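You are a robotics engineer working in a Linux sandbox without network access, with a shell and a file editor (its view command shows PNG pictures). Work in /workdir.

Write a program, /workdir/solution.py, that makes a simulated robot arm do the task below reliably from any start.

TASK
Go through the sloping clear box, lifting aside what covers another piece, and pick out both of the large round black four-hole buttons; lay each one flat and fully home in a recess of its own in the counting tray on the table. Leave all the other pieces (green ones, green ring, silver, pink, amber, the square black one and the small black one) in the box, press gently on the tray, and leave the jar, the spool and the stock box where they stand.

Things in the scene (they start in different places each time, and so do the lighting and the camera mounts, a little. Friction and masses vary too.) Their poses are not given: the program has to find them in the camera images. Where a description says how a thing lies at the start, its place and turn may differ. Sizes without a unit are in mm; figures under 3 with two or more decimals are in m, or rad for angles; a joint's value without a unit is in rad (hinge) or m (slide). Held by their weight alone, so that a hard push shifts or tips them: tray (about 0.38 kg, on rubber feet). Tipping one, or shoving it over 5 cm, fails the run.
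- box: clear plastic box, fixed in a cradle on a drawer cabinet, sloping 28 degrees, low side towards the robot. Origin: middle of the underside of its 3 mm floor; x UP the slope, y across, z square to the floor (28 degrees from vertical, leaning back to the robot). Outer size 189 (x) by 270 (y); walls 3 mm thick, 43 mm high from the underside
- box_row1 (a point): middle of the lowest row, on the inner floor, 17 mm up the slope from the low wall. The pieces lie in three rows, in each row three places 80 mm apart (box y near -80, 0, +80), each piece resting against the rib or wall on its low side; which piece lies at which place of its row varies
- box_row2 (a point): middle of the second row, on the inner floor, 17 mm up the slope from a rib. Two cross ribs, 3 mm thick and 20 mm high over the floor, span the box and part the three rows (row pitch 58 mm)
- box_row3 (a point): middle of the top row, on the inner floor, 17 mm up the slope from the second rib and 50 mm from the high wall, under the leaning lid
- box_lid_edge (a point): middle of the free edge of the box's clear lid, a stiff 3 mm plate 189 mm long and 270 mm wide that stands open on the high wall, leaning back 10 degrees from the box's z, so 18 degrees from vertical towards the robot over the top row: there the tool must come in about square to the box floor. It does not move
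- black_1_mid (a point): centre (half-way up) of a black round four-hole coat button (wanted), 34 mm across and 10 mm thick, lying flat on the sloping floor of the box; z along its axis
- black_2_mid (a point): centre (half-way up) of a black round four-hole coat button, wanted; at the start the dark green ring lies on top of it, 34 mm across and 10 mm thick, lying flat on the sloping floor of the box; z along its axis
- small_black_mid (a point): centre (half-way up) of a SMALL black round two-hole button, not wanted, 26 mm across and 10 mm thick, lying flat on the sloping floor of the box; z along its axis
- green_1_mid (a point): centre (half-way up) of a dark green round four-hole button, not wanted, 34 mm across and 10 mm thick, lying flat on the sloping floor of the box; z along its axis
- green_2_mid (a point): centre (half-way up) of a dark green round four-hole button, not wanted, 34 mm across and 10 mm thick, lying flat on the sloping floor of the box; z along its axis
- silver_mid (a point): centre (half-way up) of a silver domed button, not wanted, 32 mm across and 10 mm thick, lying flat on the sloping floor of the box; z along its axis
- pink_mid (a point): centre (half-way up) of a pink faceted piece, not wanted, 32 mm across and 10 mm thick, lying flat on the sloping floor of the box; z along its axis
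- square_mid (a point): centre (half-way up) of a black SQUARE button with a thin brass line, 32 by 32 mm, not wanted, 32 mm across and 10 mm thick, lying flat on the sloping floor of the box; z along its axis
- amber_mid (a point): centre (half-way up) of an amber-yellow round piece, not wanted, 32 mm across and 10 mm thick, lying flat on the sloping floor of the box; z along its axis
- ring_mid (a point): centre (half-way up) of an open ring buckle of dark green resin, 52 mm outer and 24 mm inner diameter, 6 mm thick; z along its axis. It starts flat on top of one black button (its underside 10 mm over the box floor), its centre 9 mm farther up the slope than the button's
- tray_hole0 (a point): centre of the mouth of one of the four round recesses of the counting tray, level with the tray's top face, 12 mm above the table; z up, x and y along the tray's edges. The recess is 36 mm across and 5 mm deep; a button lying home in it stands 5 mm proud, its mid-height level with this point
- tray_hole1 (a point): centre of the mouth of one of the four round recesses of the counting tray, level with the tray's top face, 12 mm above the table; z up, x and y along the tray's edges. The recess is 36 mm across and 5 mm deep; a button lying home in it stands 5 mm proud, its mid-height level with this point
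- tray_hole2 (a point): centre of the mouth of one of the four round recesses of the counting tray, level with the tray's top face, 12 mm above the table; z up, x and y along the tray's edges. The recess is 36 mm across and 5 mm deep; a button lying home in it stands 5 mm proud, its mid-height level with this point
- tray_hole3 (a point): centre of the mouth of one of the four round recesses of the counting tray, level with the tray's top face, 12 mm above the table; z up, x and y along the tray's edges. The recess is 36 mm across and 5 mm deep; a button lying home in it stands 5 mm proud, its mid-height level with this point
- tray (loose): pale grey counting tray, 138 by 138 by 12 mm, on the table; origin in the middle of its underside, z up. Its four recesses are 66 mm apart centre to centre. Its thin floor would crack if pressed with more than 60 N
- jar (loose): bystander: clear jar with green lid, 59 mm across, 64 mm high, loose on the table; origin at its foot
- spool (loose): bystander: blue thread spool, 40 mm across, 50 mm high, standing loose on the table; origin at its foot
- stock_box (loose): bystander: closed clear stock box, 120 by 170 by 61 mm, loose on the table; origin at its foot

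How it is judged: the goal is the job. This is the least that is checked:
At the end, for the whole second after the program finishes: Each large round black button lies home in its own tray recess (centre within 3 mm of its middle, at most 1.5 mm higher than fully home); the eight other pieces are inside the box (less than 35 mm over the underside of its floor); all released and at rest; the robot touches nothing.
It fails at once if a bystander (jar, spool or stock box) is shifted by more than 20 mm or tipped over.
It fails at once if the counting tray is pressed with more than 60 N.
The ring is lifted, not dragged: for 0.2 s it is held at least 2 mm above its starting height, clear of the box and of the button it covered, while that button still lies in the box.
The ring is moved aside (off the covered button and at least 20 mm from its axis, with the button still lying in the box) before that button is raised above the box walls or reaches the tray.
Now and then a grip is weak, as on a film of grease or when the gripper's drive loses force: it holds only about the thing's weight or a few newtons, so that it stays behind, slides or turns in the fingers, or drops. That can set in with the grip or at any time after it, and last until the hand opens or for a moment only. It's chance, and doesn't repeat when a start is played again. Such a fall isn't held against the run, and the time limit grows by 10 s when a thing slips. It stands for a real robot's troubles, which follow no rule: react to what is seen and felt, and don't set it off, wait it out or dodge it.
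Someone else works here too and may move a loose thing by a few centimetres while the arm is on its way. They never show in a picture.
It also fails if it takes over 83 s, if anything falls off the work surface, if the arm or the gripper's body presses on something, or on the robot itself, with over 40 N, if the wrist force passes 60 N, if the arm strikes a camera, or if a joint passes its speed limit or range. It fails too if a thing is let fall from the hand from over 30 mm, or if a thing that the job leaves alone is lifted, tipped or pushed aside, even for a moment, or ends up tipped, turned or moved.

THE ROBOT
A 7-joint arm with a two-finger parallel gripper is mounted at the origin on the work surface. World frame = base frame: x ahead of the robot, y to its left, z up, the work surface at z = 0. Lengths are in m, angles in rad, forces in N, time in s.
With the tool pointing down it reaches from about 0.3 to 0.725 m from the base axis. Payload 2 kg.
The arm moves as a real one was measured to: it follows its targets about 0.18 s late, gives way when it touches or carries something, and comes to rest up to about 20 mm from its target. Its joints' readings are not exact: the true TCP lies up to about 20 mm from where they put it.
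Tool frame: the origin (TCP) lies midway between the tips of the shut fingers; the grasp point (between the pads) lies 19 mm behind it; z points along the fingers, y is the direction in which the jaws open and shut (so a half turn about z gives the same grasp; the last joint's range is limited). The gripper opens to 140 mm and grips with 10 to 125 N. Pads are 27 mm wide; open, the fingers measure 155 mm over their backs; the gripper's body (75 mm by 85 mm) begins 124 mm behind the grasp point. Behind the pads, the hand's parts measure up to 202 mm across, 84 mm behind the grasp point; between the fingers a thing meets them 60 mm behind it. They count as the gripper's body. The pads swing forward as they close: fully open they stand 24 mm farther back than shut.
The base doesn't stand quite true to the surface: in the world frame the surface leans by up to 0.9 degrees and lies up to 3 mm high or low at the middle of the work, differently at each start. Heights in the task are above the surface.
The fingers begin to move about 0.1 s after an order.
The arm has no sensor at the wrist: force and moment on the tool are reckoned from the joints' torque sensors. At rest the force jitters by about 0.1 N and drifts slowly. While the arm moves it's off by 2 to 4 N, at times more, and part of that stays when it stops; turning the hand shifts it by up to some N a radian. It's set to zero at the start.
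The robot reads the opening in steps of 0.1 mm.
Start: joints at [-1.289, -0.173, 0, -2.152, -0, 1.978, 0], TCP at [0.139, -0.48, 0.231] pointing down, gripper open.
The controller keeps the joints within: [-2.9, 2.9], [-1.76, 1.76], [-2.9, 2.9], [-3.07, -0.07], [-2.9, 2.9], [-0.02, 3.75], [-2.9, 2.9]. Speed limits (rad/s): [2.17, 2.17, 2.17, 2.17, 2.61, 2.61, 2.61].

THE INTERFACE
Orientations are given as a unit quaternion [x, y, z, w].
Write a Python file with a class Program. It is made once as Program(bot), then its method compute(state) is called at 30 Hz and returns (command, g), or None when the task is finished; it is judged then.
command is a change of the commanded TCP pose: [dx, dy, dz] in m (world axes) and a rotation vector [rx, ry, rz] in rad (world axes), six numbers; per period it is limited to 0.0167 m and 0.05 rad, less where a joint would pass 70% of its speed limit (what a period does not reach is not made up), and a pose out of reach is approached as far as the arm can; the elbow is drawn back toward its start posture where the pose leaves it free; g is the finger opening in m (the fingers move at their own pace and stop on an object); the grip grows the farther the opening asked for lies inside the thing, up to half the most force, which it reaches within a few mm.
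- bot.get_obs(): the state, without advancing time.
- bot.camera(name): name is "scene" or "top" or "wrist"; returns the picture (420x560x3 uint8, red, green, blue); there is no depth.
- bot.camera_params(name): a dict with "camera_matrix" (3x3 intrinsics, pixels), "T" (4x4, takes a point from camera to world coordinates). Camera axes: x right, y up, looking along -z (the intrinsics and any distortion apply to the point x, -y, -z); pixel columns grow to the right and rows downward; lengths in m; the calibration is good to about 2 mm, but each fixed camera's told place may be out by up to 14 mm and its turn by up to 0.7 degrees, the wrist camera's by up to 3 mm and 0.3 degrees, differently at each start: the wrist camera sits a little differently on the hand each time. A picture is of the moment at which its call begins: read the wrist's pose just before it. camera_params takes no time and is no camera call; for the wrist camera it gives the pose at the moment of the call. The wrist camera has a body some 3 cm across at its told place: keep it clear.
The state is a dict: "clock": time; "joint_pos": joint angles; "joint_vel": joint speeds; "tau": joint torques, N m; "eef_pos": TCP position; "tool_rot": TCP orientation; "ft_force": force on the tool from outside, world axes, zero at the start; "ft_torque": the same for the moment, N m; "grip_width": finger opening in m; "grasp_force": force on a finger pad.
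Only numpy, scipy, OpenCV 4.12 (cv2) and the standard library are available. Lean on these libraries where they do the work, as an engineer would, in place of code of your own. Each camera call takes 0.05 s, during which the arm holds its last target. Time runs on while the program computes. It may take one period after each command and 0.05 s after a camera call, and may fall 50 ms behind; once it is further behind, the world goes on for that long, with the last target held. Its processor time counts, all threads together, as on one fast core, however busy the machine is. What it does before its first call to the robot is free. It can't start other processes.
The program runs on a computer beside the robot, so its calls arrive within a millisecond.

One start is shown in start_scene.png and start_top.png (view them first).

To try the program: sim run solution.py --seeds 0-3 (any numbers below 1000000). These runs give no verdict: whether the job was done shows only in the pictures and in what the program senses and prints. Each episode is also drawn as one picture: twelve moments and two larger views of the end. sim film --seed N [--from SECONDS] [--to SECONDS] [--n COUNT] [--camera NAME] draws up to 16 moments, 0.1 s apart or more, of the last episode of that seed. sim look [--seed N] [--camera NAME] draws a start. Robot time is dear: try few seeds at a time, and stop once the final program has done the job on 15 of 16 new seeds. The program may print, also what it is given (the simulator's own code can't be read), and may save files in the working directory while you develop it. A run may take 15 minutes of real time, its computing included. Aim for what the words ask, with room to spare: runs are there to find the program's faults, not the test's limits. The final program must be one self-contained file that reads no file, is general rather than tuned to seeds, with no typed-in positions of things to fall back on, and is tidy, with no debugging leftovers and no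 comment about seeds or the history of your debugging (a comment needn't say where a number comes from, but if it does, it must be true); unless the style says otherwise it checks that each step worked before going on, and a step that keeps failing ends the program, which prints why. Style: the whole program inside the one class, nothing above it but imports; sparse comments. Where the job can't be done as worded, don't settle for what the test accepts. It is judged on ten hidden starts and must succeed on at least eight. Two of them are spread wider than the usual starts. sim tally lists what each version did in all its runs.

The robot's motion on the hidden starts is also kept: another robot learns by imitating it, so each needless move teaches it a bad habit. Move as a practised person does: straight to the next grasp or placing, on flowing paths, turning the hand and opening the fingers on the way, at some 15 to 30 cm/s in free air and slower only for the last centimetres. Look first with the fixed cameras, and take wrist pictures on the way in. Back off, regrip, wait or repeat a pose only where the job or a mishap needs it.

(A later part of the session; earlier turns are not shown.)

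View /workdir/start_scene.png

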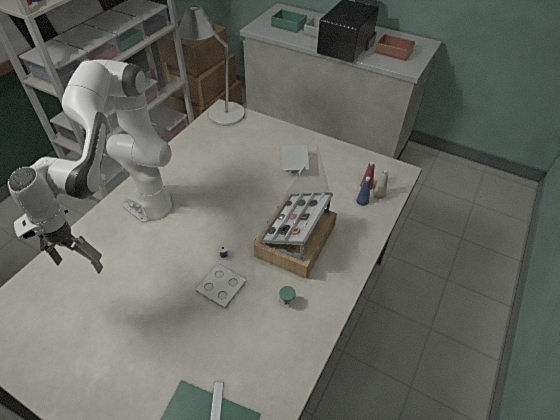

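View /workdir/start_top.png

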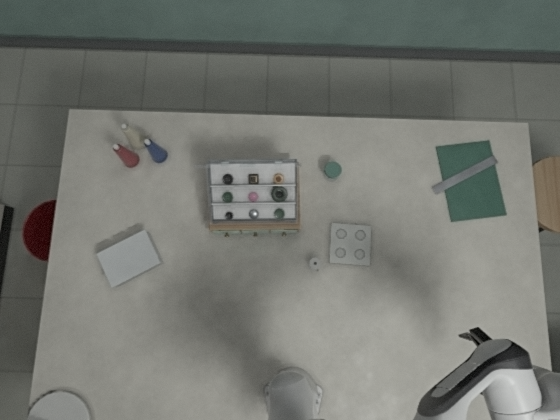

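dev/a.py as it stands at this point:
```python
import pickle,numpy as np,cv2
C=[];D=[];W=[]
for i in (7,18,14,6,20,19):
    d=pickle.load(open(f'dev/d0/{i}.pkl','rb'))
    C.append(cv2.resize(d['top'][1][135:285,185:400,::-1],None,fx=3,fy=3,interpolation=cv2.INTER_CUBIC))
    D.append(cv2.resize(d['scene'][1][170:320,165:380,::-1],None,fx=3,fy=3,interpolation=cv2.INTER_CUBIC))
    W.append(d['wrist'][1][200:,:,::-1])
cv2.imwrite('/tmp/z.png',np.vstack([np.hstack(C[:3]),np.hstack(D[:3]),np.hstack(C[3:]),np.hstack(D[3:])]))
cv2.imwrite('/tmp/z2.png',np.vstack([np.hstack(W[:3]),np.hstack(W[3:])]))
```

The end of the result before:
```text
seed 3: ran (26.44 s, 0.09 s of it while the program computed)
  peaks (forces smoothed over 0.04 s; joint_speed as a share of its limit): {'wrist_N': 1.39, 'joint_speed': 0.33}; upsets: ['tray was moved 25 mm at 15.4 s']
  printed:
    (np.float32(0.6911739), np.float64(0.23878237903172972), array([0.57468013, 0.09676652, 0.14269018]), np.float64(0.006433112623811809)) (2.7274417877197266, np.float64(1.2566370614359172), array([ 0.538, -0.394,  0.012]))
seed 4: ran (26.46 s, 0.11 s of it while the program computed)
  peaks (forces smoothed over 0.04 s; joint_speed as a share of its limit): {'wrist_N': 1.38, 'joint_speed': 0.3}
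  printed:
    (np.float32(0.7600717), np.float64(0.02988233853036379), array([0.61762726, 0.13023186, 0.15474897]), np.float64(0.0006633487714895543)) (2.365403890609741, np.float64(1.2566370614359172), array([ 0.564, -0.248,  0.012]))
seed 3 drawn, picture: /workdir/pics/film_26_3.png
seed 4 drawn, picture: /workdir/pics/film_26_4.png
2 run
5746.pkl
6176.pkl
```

```bash
cd /workdir; cat > dev/plot.py <<'E'
import numpy as np,cv2
def plot(t,series,names,fn,h=230,w=1800):
    out=[]
    for Y,nm in zip(series,names):
        Y=np.asarray(Y).reshape(len(t),-1);im=np.full((h,w,3),255,np.uint8);lo,hi=Y.min(),Y.max()+1e-9
        X=(t-t[0])/(t[-1]-t[0])*(w-1)
        for k in range(int(t[0])+1,int(t[-1])+1):
            x=int((k-t[0])/(t[-1]-t[0])*(w-1));cv2.line(im,(x,0),(x,h),(225,)*3);cv2.putText(im,str(k),(x,h-3),0,.4,(0,0,0))
        f=lambda y:h-12-(y-lo)/(hi-lo)*(h-24)
        if lo<0<hi: cv2.line(im,(0,int(f(0))),(w,int(f(0))),(160,)*3)
        for j in range(Y.shape[1]): cv2.polylines(im,[np.c_[X,f(Y[:,j])].astype(np.int32)],False,[(0,0,255),(0,160,0),(255,0,0),(0,0,0),(200,0,200),(0,180,180),(180,180,0)][j],1,cv2.LINE_AA)
        cv2.putText(im,'%s [%.2f %.2f]'%(nm,lo,hi),(5,15),0,.5,(0,0,0));cv2.line(im,(0,h-1),(w,h-1),(0,0,0));out.append(im)
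    cv2.imwrite(fn,np.vstack(out))
E
cat > dev/a.py <<'E'
import pickle,numpy as np,cv2
from plot import plot
from scipy.spatial.transform import Rotation as R
W=[]
for f in ('5746','6176'):
    log,pics,box,tray=pickle.load(open(f'dev/d1/{f}.pkl','rb'))
    t=np.array([l[0]['clock'] for l in log]);P=np.array([l[0]['eef_pos'] for l in log]);C=np.array([l[1] for l in log])
    Cd=np.array([np.interp(t-.2,t,C[:,k]) for k in range(3)]).T
    er=(R.from_quat([l[0]['tool_rot'] for l in log])*R.from_quat([l[2] for l in log]).inv()).as_rotvec()
    plot(t,[(P-Cd)*1e3,np.gradient(P,t,axis=0),np.clip(np.degrees(er),-2,2),[l[0]['ft_force'] for l in log],[l[0]['grip_width'] for l in log],[l[0]['joint_pos'] for l in log]],'err vel rot F w q'.split(),f'/tmp/p{f}.png')
    w=[p['img'][...,::-1] for p in pics if p['name']=='wrist' and p['tag'] not in('','move')]
    W+=[np.hstack(w[:3]),np.hstack(w[3:6])]
cv2.imwrite('/tmp/z.png',np.vstack(W))
E
python3 dev/a.py
```

View /tmp/z.png

View /tmp/p5746.png

View /workdir/pics/film_26_4.png

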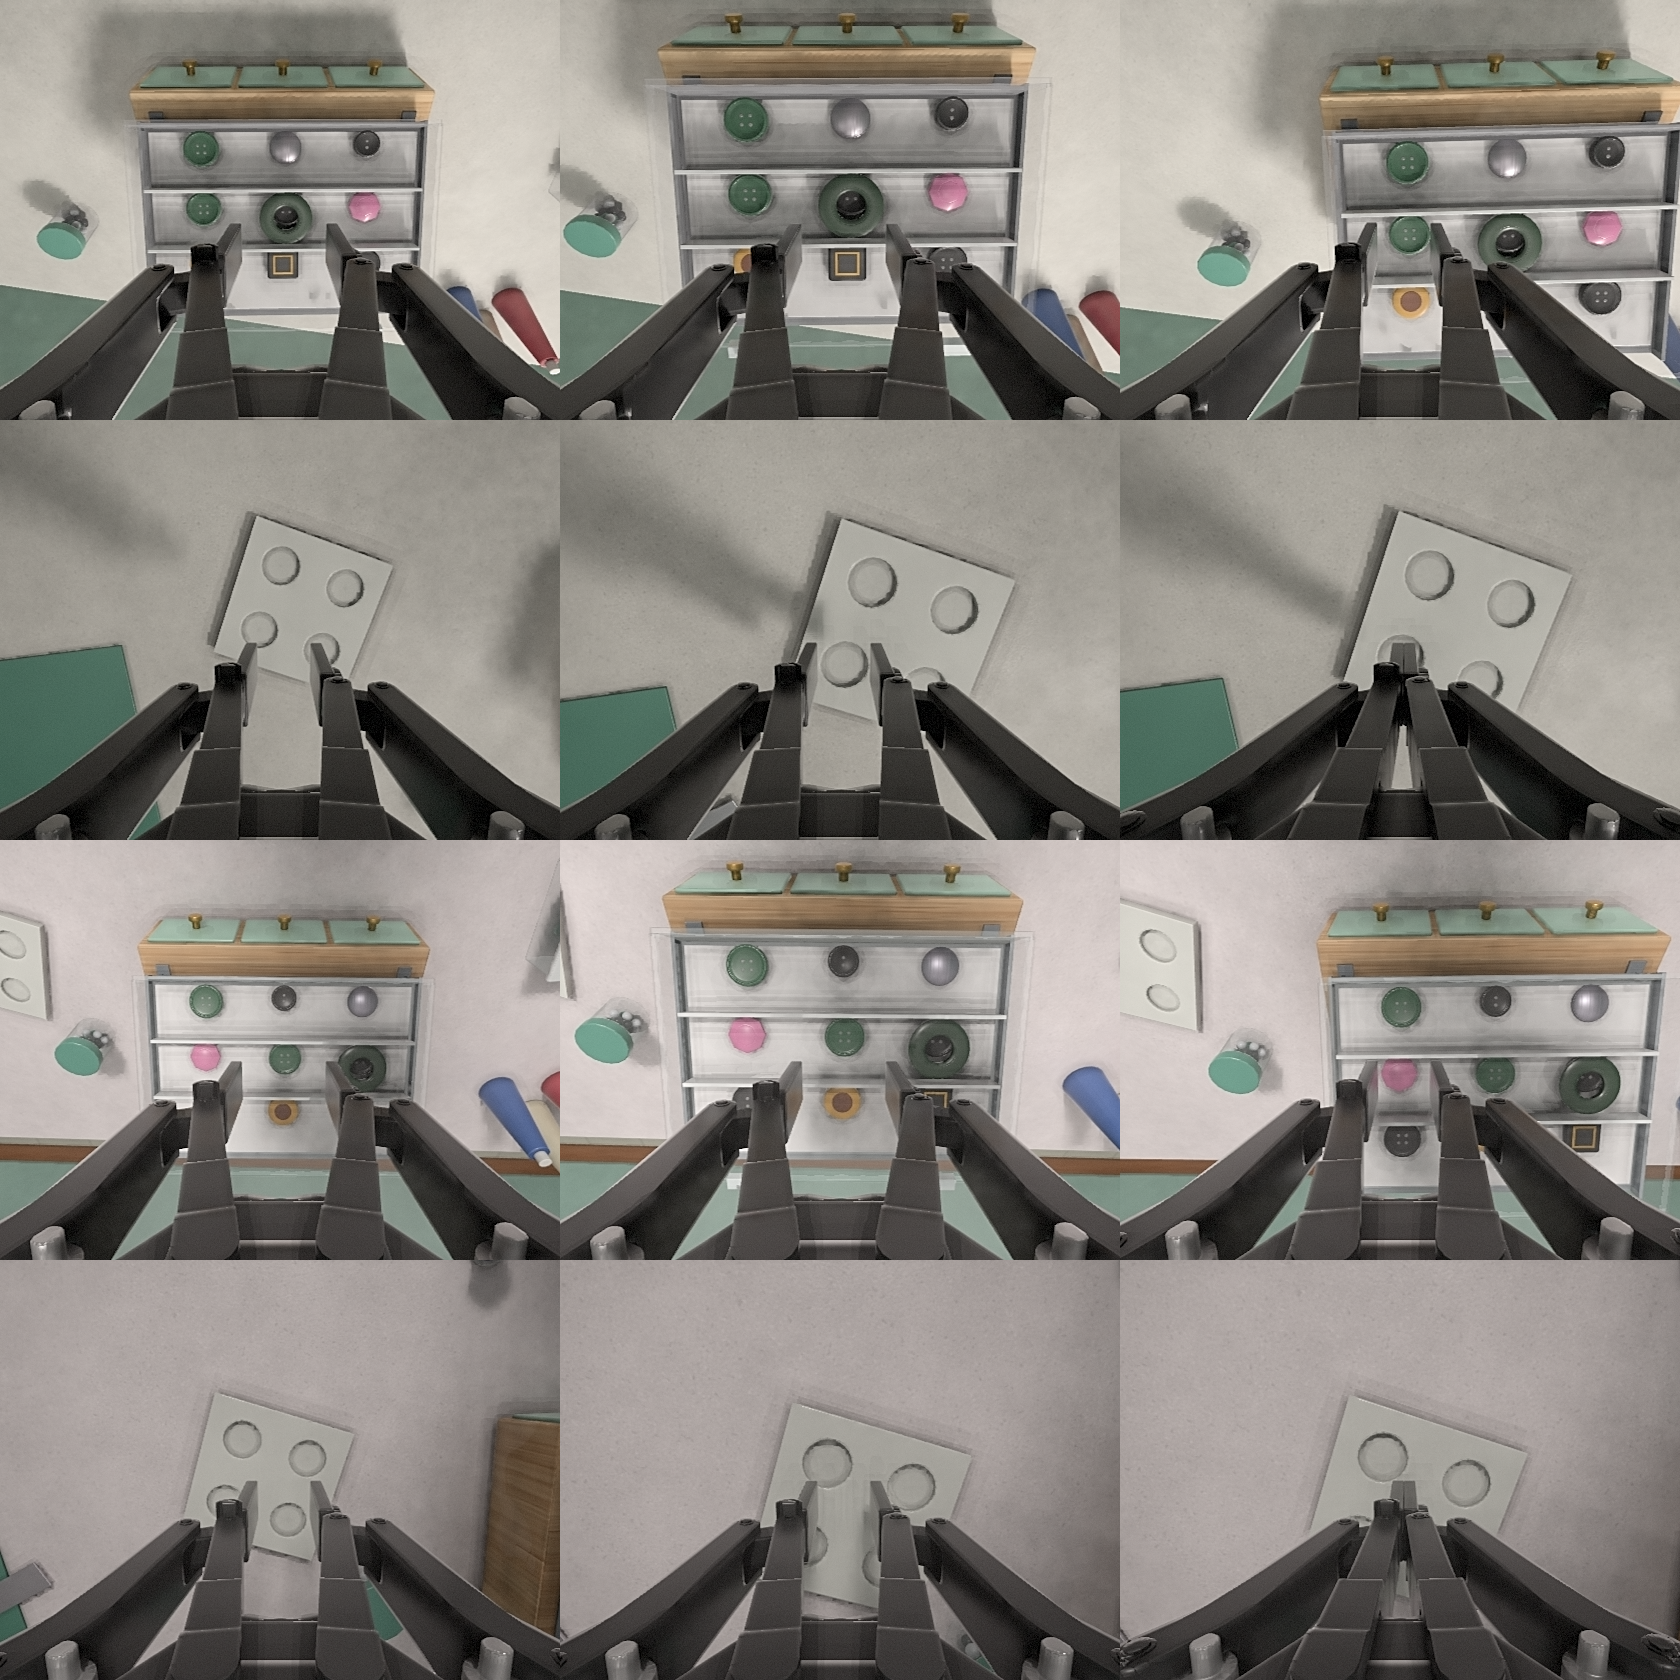

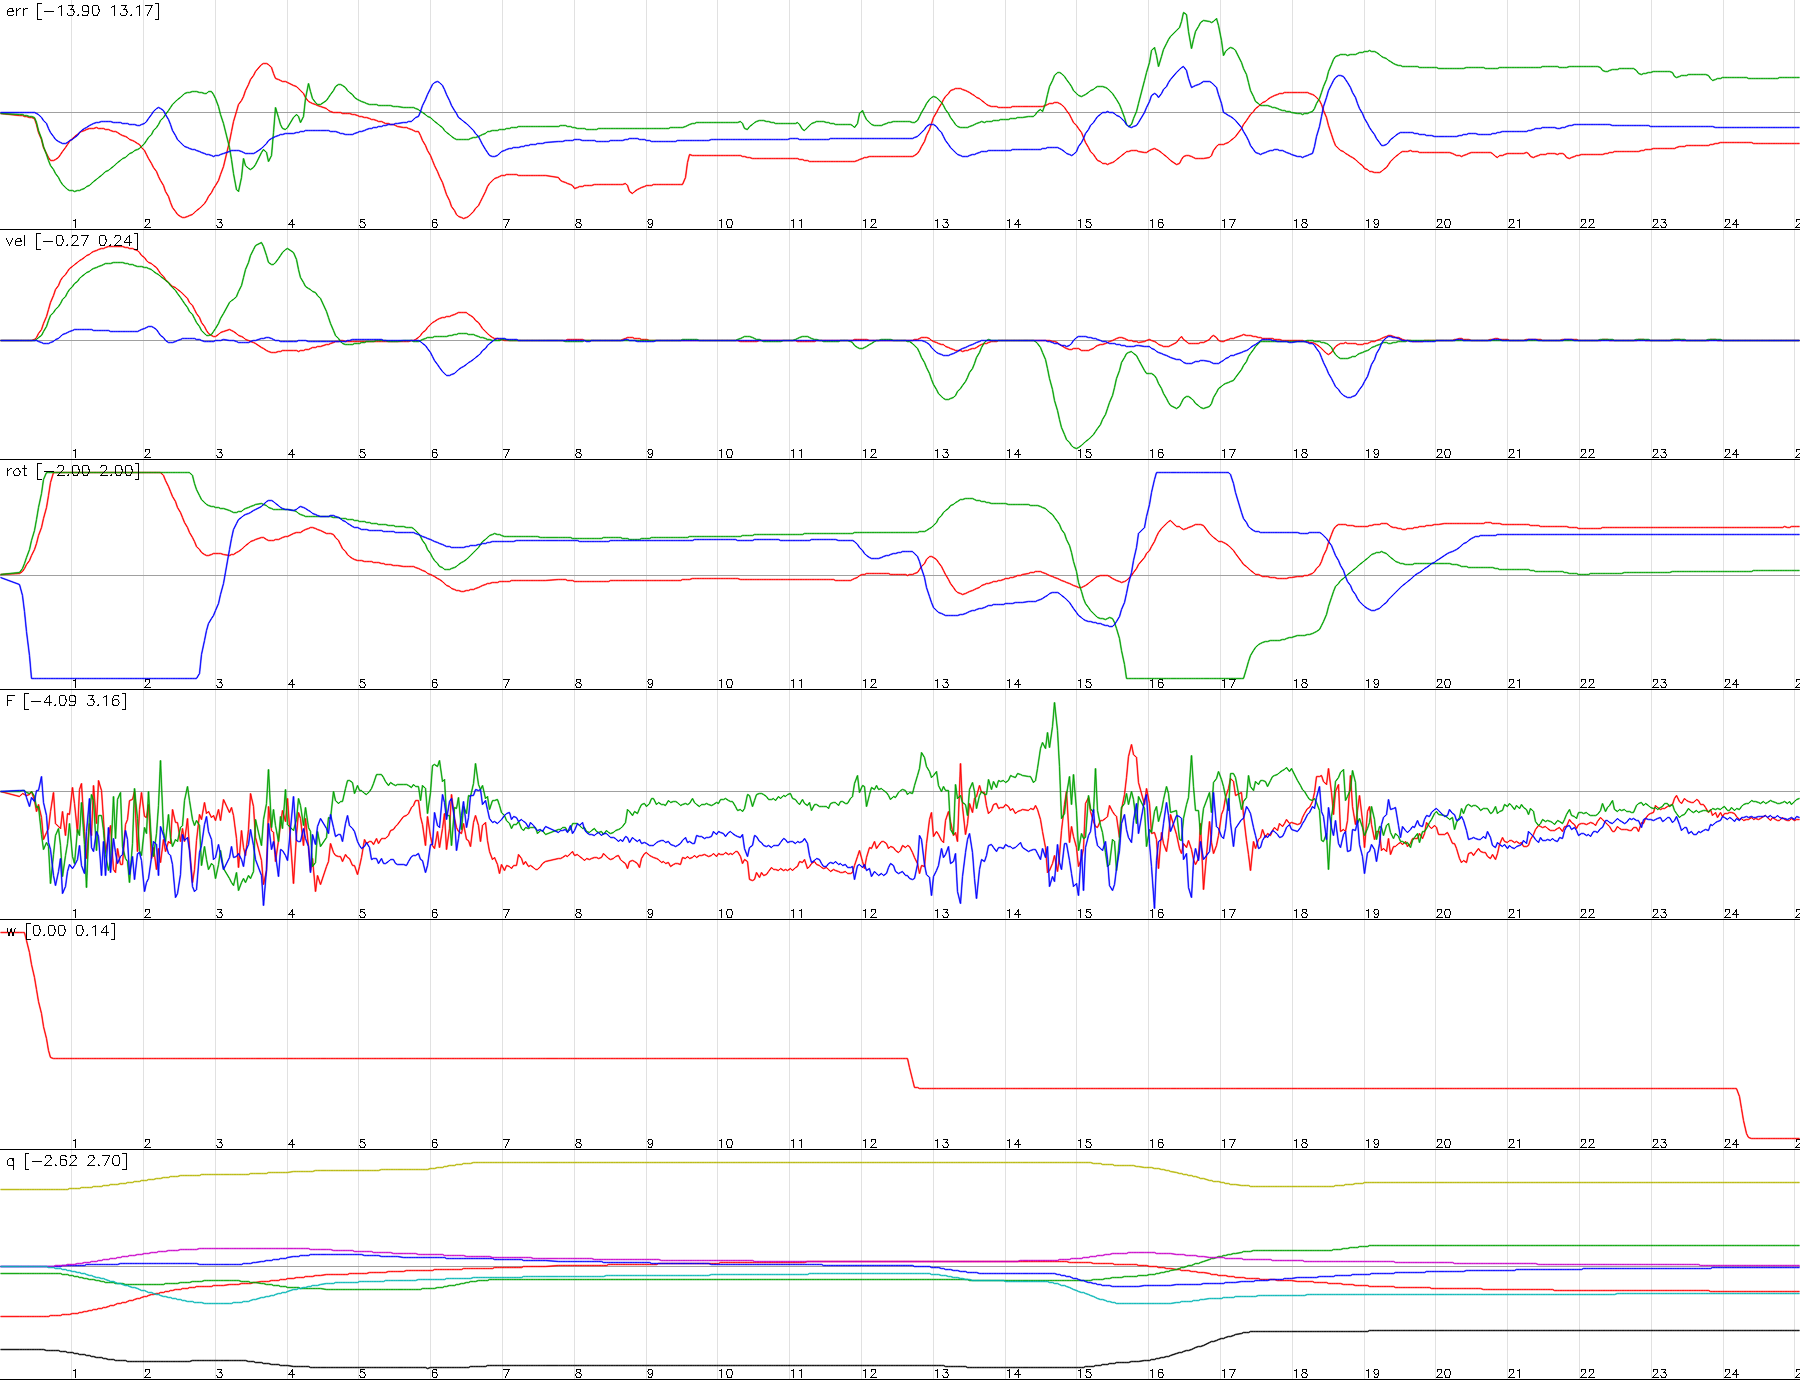

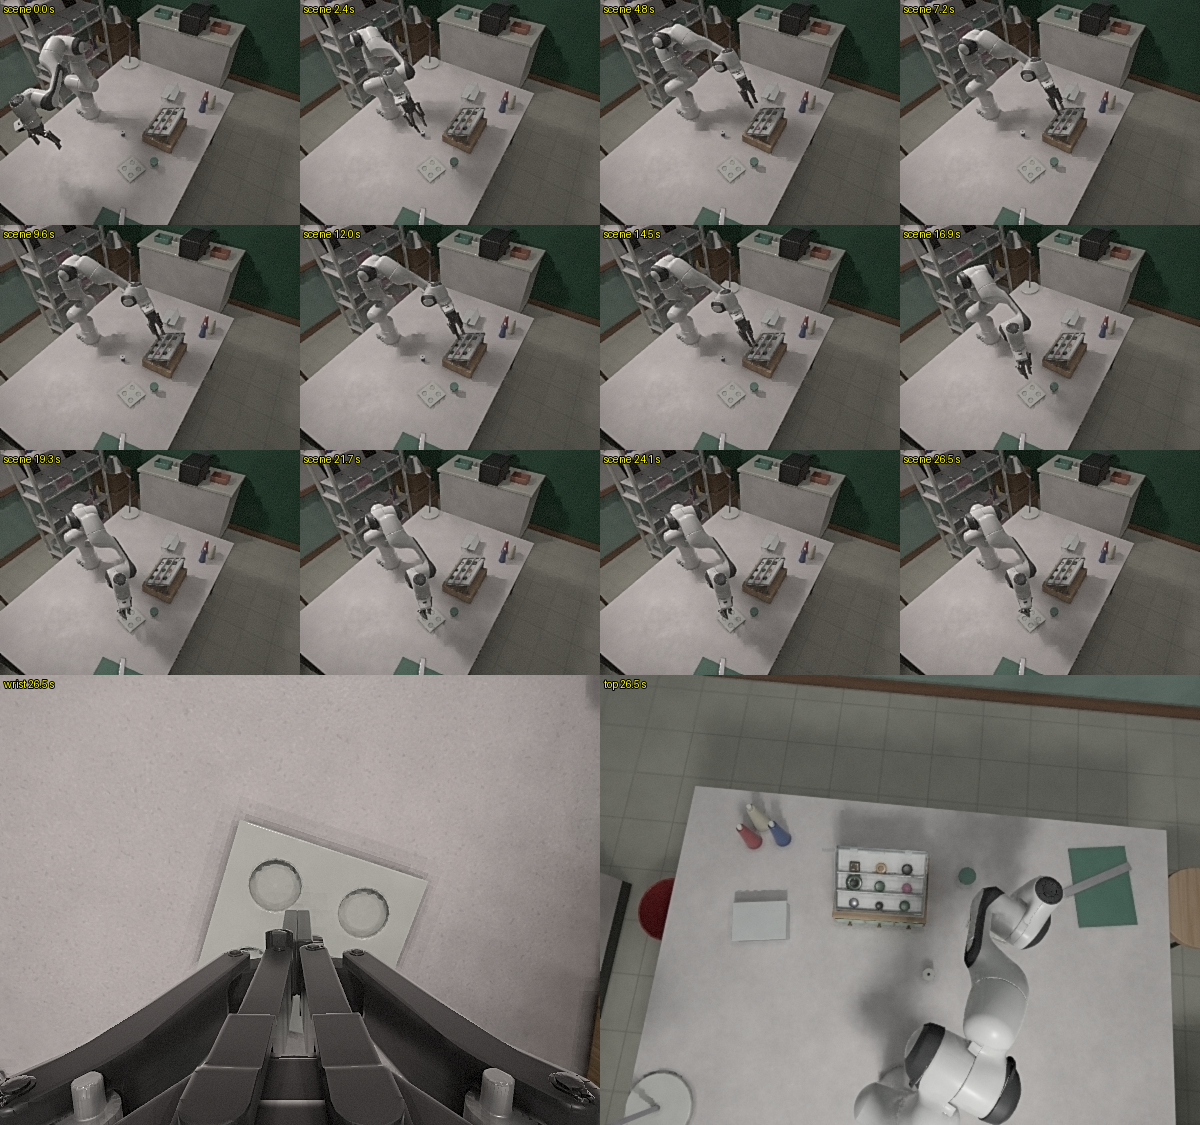

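```bash
cd /workdir; cat > dev/a.py <<'E'
import pickle,numpy as np,cv2
from plot import plot
from scipy.spatial.transform import Rotation as R
np.set_printoptions(precision=2,suppress=True,linewidth=200)
W=[]
for f in ('5746','6176'):
    log,pics,box,tray=pickle.load(open(f'dev/d1/{f}.pkl','rb'))
    t=np.array([l[0]['clock'] for l in log]);P=np.array([l[0]['eef_pos'] for l in log]);C=np.array([l[1] for l in log])
    k=np.nonzero(np.abs(np.diff(C,axis=0)).max(1)>1e-5)[0];ks=k[np.r_[True,np.diff(k)>3]]+1
    for i in ks:
        d=C[i+2]-C[i-1];a=np.abs(d).argmax()
        if np.abs(C[i+6]-C[i+2]).max()<1e-6:
            print(f,'%.1f'%t[i],d*1e3,(P[i:i+15,a]-P[i,a])*1e3,(P[i+14]-P[i])*1e3)
    w=[p['img'][...,::-1] for p in pics if p['name']=='wrist' and p['tag'] in('lo2','t2')]
    W.append(np.hstack([cv2.resize(w[0][110:350,230:530],None,fx=3.2,fy=3.2,interpolation=cv2.INTER_CUBIC),cv2.resize(w[1][90:330,190:490],None,fx=3.2,fy=3.2,interpolation=cv2.INTER_CUBIC)]))
    # ARX fit on velocities
    V=np.diff(P,axis=0);U=np.diff(C,axis=0,prepend=C[:1])[:-1];n=8
    ok=[i for i in range(n,len(V)) if t[i+1]-t[i-n]<(n+1.2)/30]
    for a in range(3):
        A=np.array([np.r_[V[i-2:i,a][::-1],U[i-4:i+1,a][::-1]] for i in ok]);x=np.linalg.lstsq(A,V[ok,a],rcond=None)[0]
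        from scipy.signal import lfilter
        print(x,np.cumsum(lfilter(x[2:],np.r_[1,-x[:2]],np.eye(16)[0])))
cv2.imwrite('/tmp/z.png',np.vstack(W))
E
python3 dev/a.py
```

View /tmp/z.png

```text
5746 7.6 [2. 0. 0.] [ 0.   -0.02 -0.03 -0.03 -0.02  0.01  0.1   0.21  0.31  0.4   0.48  0.55  0.61  0.65  0.69] [ 0.69 -0.3   0.3 ]
5746 8.5 [2. 0. 0.] [0.   0.   0.01 0.02 0.07 0.2  0.4  0.64 0.89 1.12 1.32 1.49 1.63 1.74 1.82] [ 1.82 -0.05  0.05]
5746 9.3 [-4.  0.  0.] [ 0.    0.    0.   -0.   -0.01 -0.02 -0.04 -0.06 -0.08 -0.1  -0.12 -0.13 -0.14 -0.15 -0.15] [-0.15  0.79  0.15]
5746 10.1 [0. 2. 0.] [ 0.   -0.01 -0.    0.01  0.06  0.2   0.45  0.78  1.14  1.48  1.78  2.01  2.17  2.26  2.29] [-0.44  2.29  0.01]
5746 10.9 [0. 2. 0.] [ 0.   -0.    0.    0.02  0.08  0.23  0.48  0.81  1.16  1.5   1.79  2.02  2.19  2.28  2.32] [-0.44  2.32 -0.  ]
5746 11.7 [ 0. -4.  0.] [ 0.   -0.   -0.   -0.01 -0.09 -0.37 -0.85 -1.48 -2.14 -2.76 -3.28 -3.67 -3.94 -4.09 -4.14] [ 0.7  -4.14  0.08]
5746 20.0 [1. 0. 0.] [0.   0.01 0.02 0.02 0.05 0.12 0.24 0.39 0.55 0.69 0.82 0.92 0.98 1.02 1.04] [1.04 0.07 0.32]
5746 20.6 [1. 0. 0.] [ 0.   -0.01 -0.03 -0.05 -0.03  0.02  0.13  0.27  0.42  0.55  0.67  0.76  0.84  0.89  0.91] [0.91 0.04 0.38]
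5746 21.1 [1. 0. 0.] [ 0.    0.   -0.01 -0.02 -0.01  0.05  0.16  0.29  0.43  0.56  0.67  0.76  0.83  0.87  0.89] [0.89 0.05 0.45]
5746 21.6 [1. 0. 0.] [ 0.   -0.   -0.01 -0.02 -0.01  0.05  0.15  0.28  0.42  0.55  0.67  0.75  0.82  0.87  0.89] [0.89 0.08 0.48]
5746 22.1 [0. 1. 0.] [ 0.   -0.   -0.01 -0.01 -0.01  0.02  0.09  0.17  0.27  0.36  0.45  0.52  0.58  0.62  0.65] [ 0.39  0.65 -0.14]
5746 22.6 [0. 1. 0.] [ 0.    0.   -0.   -0.01 -0.01  0.02  0.08  0.16  0.25  0.34  0.42  0.5   0.56  0.6   0.62] [ 0.39  0.62 -0.11]
5746 23.1 [0. 1. 0.] [ 0.    0.01 -0.   -0.01 -0.01  0.02  0.08  0.16  0.25  0.34  0.43  0.5   0.55  0.6   0.62] [ 0.41  0.62 -0.07]
5746 23.6 [0. 1. 0.] [ 0.   -0.   -0.01 -0.02 -0.02  0.01  0.07  0.15  0.24  0.34  0.42  0.49  0.54  0.59  0.61] [ 0.43  0.61 -0.05]
[ 1.81 -0.84  0.02 -0.01  0.01  0.02 -0.01] [0.02 0.05 0.09 0.17 0.26 0.35 0.46 0.56 0.65 0.75 0.83 0.9  0.97 1.02 1.06 1.09]
[ 1.69 -0.76  0.01  0.01 -0.    0.07 -0.01] [0.01 0.02 0.05 0.14 0.26 0.4  0.55 0.69 0.82 0.92 1.01 1.07 1.12 1.14 1.15 1.15]
[ 1.76 -0.83  0.02 -0.07  0.14 -0.15  0.12] [ 0.02 -0.02  0.04  0.04  0.09  0.19  0.32  0.47  0.63  0.78  0.92  1.03  1.13  1.19  1.23  1.25]
6176 7.6 [2. 0. 0.] [0.   0.04 0.03 0.03 0.03 0.06 0.13 0.24 0.36 0.48 0.59 0.69 0.78 0.86 0.92] [ 0.92 -0.35 -0.33]
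6176 8.6 [2. 0. 0.] [0.   0.   0.01 0.02 0.07 0.21 0.43 0.69 0.96 1.21 1.43 1.61 1.76 1.87 1.96] [ 1.96 -0.01  0.1 ]
6176 9.4 [-4.  0.  0.] [ 0.    0.01  0.01  0.01  0.01 -0.01 -0.04 -0.08 -0.11 -0.15 -0.17 -0.19 -0.2  -0.21 -0.21] [-0.21  1.43  0.35]
6176 10.2 [0. 2. 0.] [ 0.    0.   -0.    0.02  0.07  0.2   0.44  0.77  1.13  1.47  1.78  2.02  2.18  2.28  2.31] [-0.4   2.31  0.24]
6176 11.0 [0. 2. 0.] [0.   0.   0.01 0.03 0.09 0.23 0.47 0.81 1.17 1.52 1.83 2.06 2.23 2.32 2.36] [-0.44  2.36  0.17]
6176 11.8 [ 0. -4.  0.] [ 0.   -0.    0.01 -0.   -0.09 -0.37 -0.87 -1.51 -2.17 -2.78 -3.28 -3.67 -3.92 -4.06 -4.1 ] [ 0.92 -4.1   0.15]
6176 20.1 [1. 0. 0.] [0.   0.   0.   0.   0.   0.02 0.06 0.1  0.14 0.18 0.22 0.24 0.27 0.27 0.28] [ 0.28  0.46 -0.36]
6176 20.6 [1. 0. 0.] [ 0.   -0.01 -0.01 -0.02 -0.02  0.04  0.14  0.27  0.4   0.53  0.63  0.72  0.78  0.81  0.83] [0.83 0.01 0.41]
6176 21.1 [1. 0. 0.] [ 0.   -0.   -0.01 -0.02 -0.    0.06  0.16  0.3   0.44  0.56  0.67  0.75  0.81  0.84  0.86] [0.86 0.04 0.49]
6176 21.6 [1. 0. 0.] [ 0.   -0.01 -0.02 -0.02 -0.01  0.05  0.15  0.29  0.42  0.55  0.66  0.74  0.8   0.83  0.85] [0.85 0.04 0.52]
6176 22.1 [0. 1. 0.] [ 0.   -0.01 -0.01 -0.02 -0.01  0.04  0.13  0.24  0.37  0.5   0.6   0.69  0.76  0.81  0.83] [ 0.34  0.83 -0.1 ]
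6176 22.6 [0. 1. 0.] [ 0.   -0.01 -0.02 -0.04 -0.04 -0.01  0.07  0.18  0.3   0.41  0.53  0.62  0.68  0.73  0.75] [ 0.31  0.75 -0.07]
6176 23.1 [0. 1. 0.] [ 0.   -0.01 -0.02 -0.03 -0.04  0.    0.08  0.19  0.31  0.43  0.53  0.62  0.69  0.73  0.76] [ 0.33  0.76 -0.05]
6176 23.6 [0. 1. 0.] [ 0.    0.   -0.01 -0.03 -0.02  0.01  0.09  0.2   0.32  0.45  0.56  0.66  0.73  0.79  0.82] [ 0.36  0.82 -0.04]
[ 1.8  -0.83  0.02 -0.01  0.01  0.03 -0.01] [0.02 0.04 0.08 0.15 0.24 0.35 0.45 0.56 0.66 0.75 0.84 0.92 0.98 1.03 1.07 1.1 ]
[ 1.69 -0.76  0.01  0.    0.    0.06  0.  ] [0.01 0.02 0.04 0.12 0.25 0.4  0.56 0.71 0.85 0.97 1.06 1.13 1.17 1.19 1.19 1.18]
[ 1.73 -0.79 -0.05  0.13 -0.18  0.23 -0.07] [-0.05 -0.01 -0.08 -0.01  0.1   0.24  0.38  0.53  0.67  0.8   0.91  1.    1.07  1.12  1.14  1.15]
```

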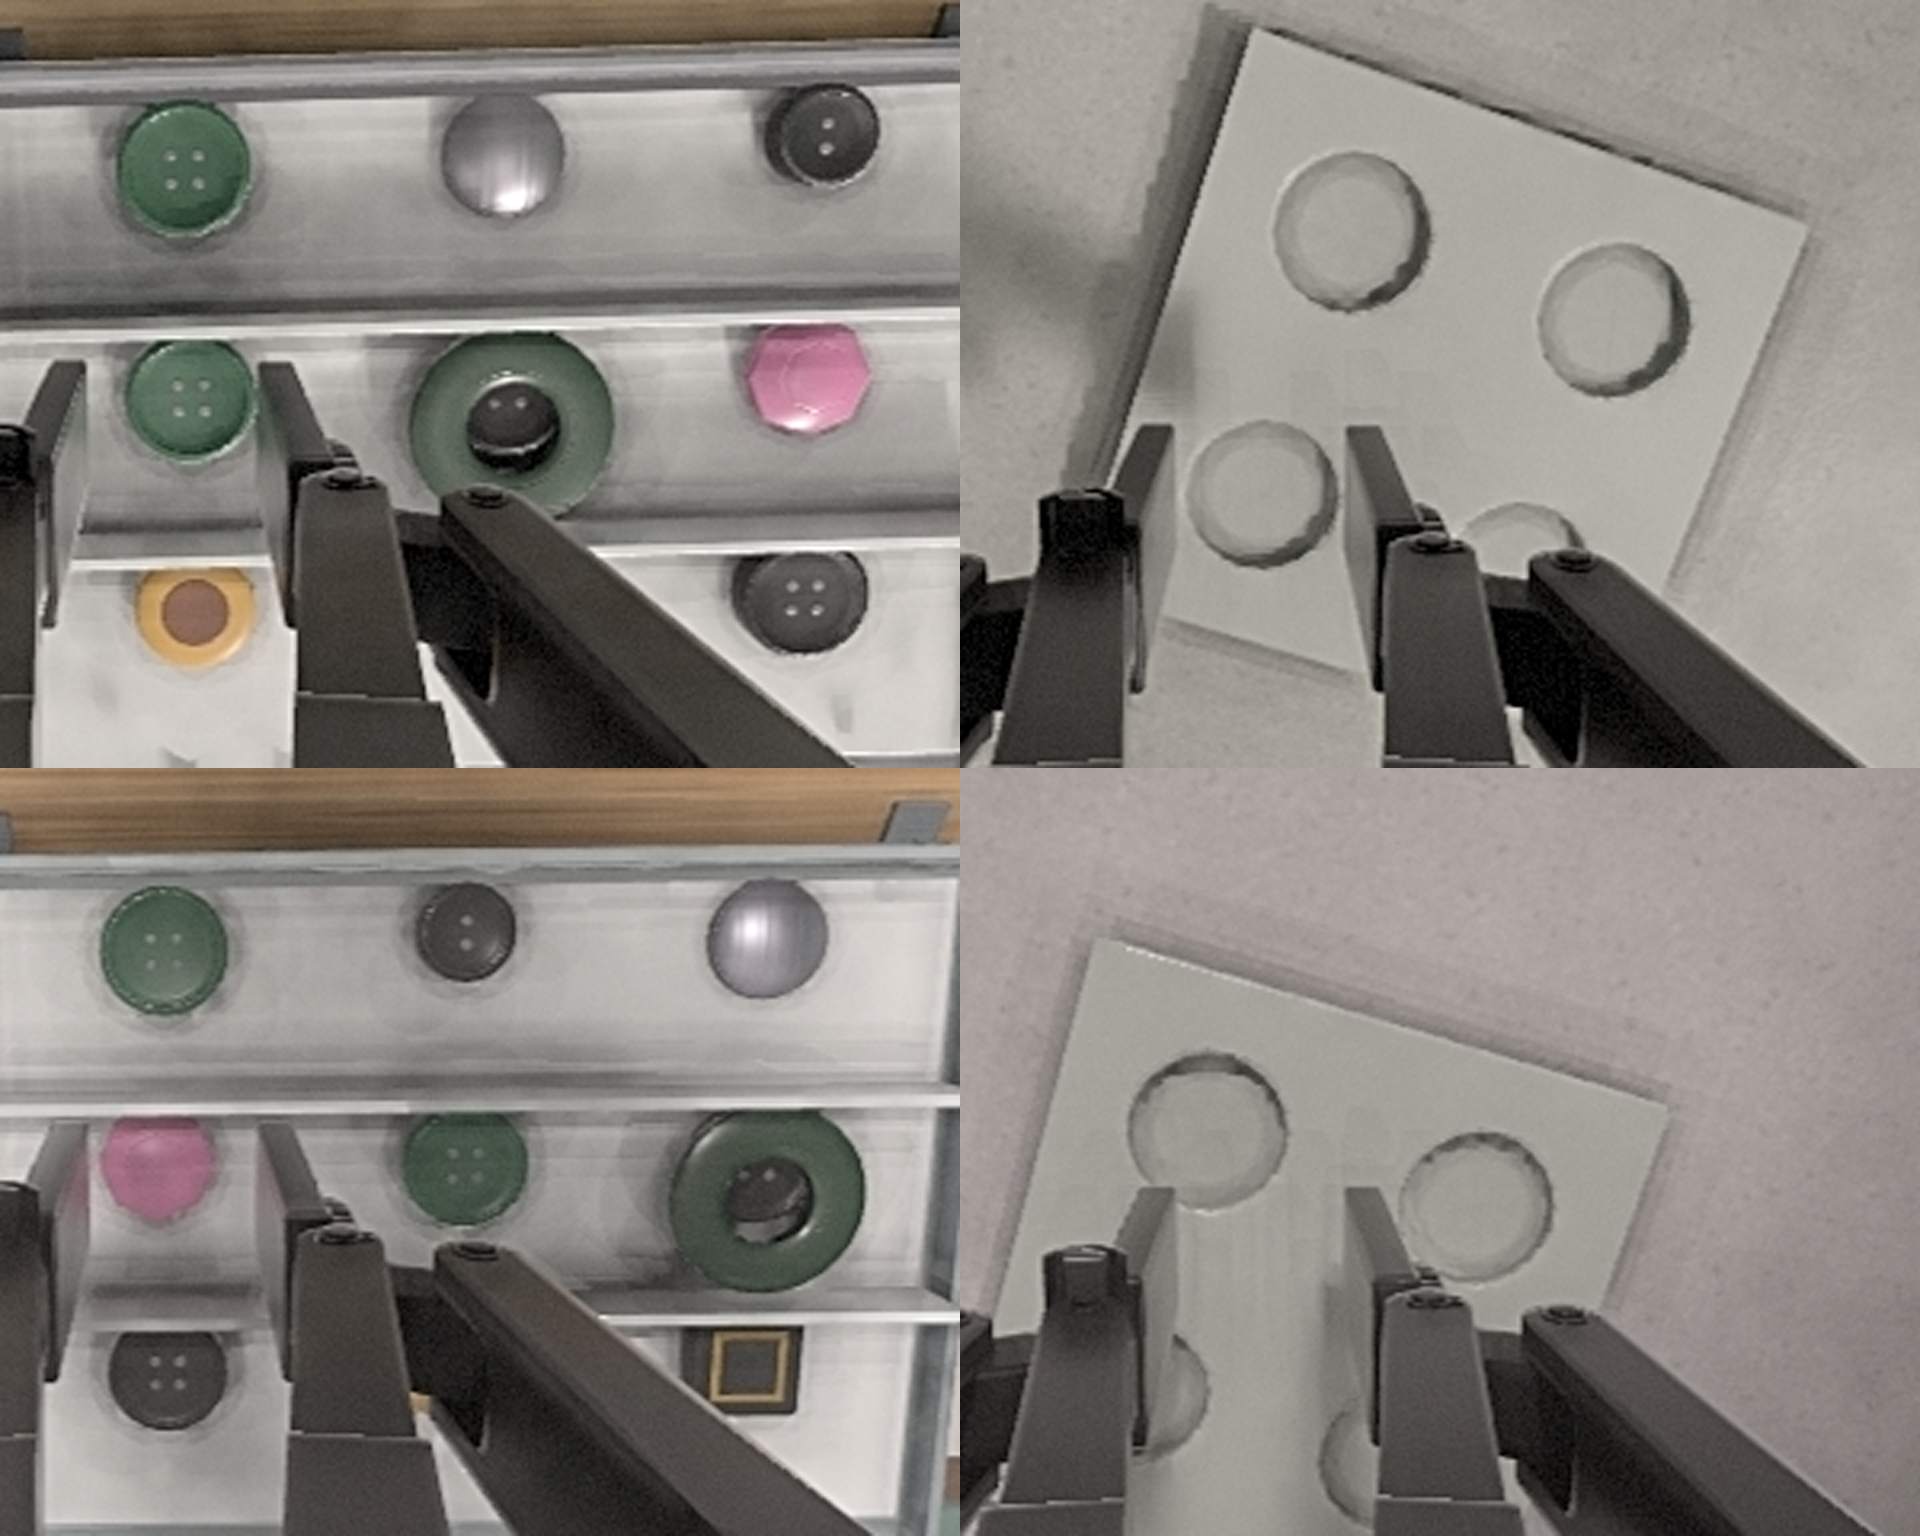

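```bash
cd /workdir; cat > dev/kin.py <<'E'
import numpy as np
from scipy.spatial.transform import Rotation as R
DH=[(0,.333,0),(0,0,-np.pi/2),(0,.316,np.pi/2),(.0825,0,np.pi/2),(-.0825,.384,-np.pi/2),(0,0,np.pi/2),(.088,0,np.pi/2)]
TOOL=np.eye(4)
def fk(q,tool=None):
    T=np.eye(4);Z=[];O=[]
    for (a,d,al),t in zip(DH,q):
        ca,sa,c,s=np.cos(al),np.sin(al),np.cos(t),np.sin(t)
        T=T@np.array([[c,-s,0,a],[s*ca,c*ca,-sa,-d*sa],[s*sa,c*sa,ca,d*ca],[0,0,0,1]]);Z.append(T[:3,2]);O.append(T[:3,3])
    T=T@TOOL;Z=np.array(Z);O=np.array(O)
    return T,np.vstack([np.cross(Z,T[:3,3]-O).T,Z.T])
E
cat > dev/a.py <<'E'
import pickle,numpy as np,cv2,kin
from kin import fk
from plot import plot
from scipy.spatial.transform import Rotation as R
np.set_printoptions(precision=4,suppress=True,linewidth=200)
log,pics,box,tray=pickle.load(open(f'dev/d1/5746.pkl','rb'))
for i in (0,100,500):
    st=log[i][0];H=np.eye(4);H[:3,:3]=R.from_quat(st['tool_rot']).as_matrix();H[:3,3]=st['eef_pos']
    X=np.linalg.inv(fk(st['joint_pos'])[0])@H;print(X)
kin.TOOL[:]=X
t=np.array([l[0]['clock'] for l in log]);Q=np.array([l[0]['joint_pos'] for l in log]);V=np.array([l[0]['joint_vel'] for l in log])
q0=np.array([-1.289,-0.173,0,-2.152,0,1.978,0]);T0=fk(q0)[0];print(T0)
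def emu(al):
    q=q0.copy();out=[]
    for l in log:
        p=l[1]-log[0][0]['eef_pos']+T0[:3,3];Rr=R.from_quat(l[2])*R.from_quat(log[0][0]['tool_rot']).inv()*R.from_matrix(T0[:3,:3])
        for it in range(2):
            T,J=fk(q);Jp=np.linalg.pinv(J)
            q=q+Jp@np.r_[p-T[:3,3],(Rr*R.from_matrix(T[:3,:3]).inv()).as_rotvec()]+(it==0)*al*(np.eye(7)-Jp@J)@(q0-q)
        out.append(q)
    return np.array(out)
best=9
for al in (0.005,.01,.0125,.015,.0167,.02,.025,.03,.05):
    C=emu(al);E=np.array([np.interp(t-.18,t,C[:,k]) for k in range(7)]).T-Q;print(al,E.std(0))
    if E.std()<best: best=E.std();Eb=E
plot(t,[np.c_[Eb[:,k]*1e3,np.clip(np.gradient(Q[:,k],t)*300,-10,10)] for k in range(7)],'1234567','/tmp/z.png',h=200)
E
python3 dev/a.py
```

View /tmp/z.png

```text
[[ 1.      0.     -0.     -0.    ]
 [-0.      1.     -0.     -0.    ]
 [-0.      0.      1.      0.3509]
 [ 0.      0.      0.      1.    ]]
[[ 1.     -0.      0.      0.    ]
 [ 0.      1.     -0.     -0.    ]
 [-0.      0.      1.      0.3509]
 [ 0.      0.      0.      1.    ]]
[[ 1.     -0.      0.      0.    ]
 [ 0.      1.     -0.     -0.    ]
 [-0.      0.      1.      0.3509]
 [ 0.      0.      0.      1.    ]]
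[[ 0.2781 -0.9606 -0.0003  0.139 ]
 [-0.9606 -0.2781  0.001  -0.48  ]
 [-0.001  -0.     -1.      0.2308]
 [ 0.      0.      0.      1.    ]]
0.005 [0.1732 0.0372 0.1671 0.0285 0.2253 0.0296 0.1562]
0.01 [0.1552 0.0365 0.1527 0.0282 0.2323 0.0269 0.159 ]
0.0125 [0.1542 0.0365 0.1536 0.0282 0.2352 0.0263 0.1604]
0.015 [0.1553 0.0364 0.1561 0.0282 0.2374 0.026  0.1616]
0.0167 [0.1566 0.0364 0.1582 0.0281 0.2386 0.0258 0.1622]
0.02 [0.1595 0.0363 0.1624 0.0281 0.2404 0.0257 0.1633]
0.025 [0.1642 0.0363 0.1683 0.0282 0.2423 0.0257 0.1643]
0.03 [0.1685 0.0362 0.1733 0.0282 0.2436 0.0258 0.1651]
0.05 [0.1803 0.036  0.1861 0.0284 0.2461 0.0264 0.1668]
```

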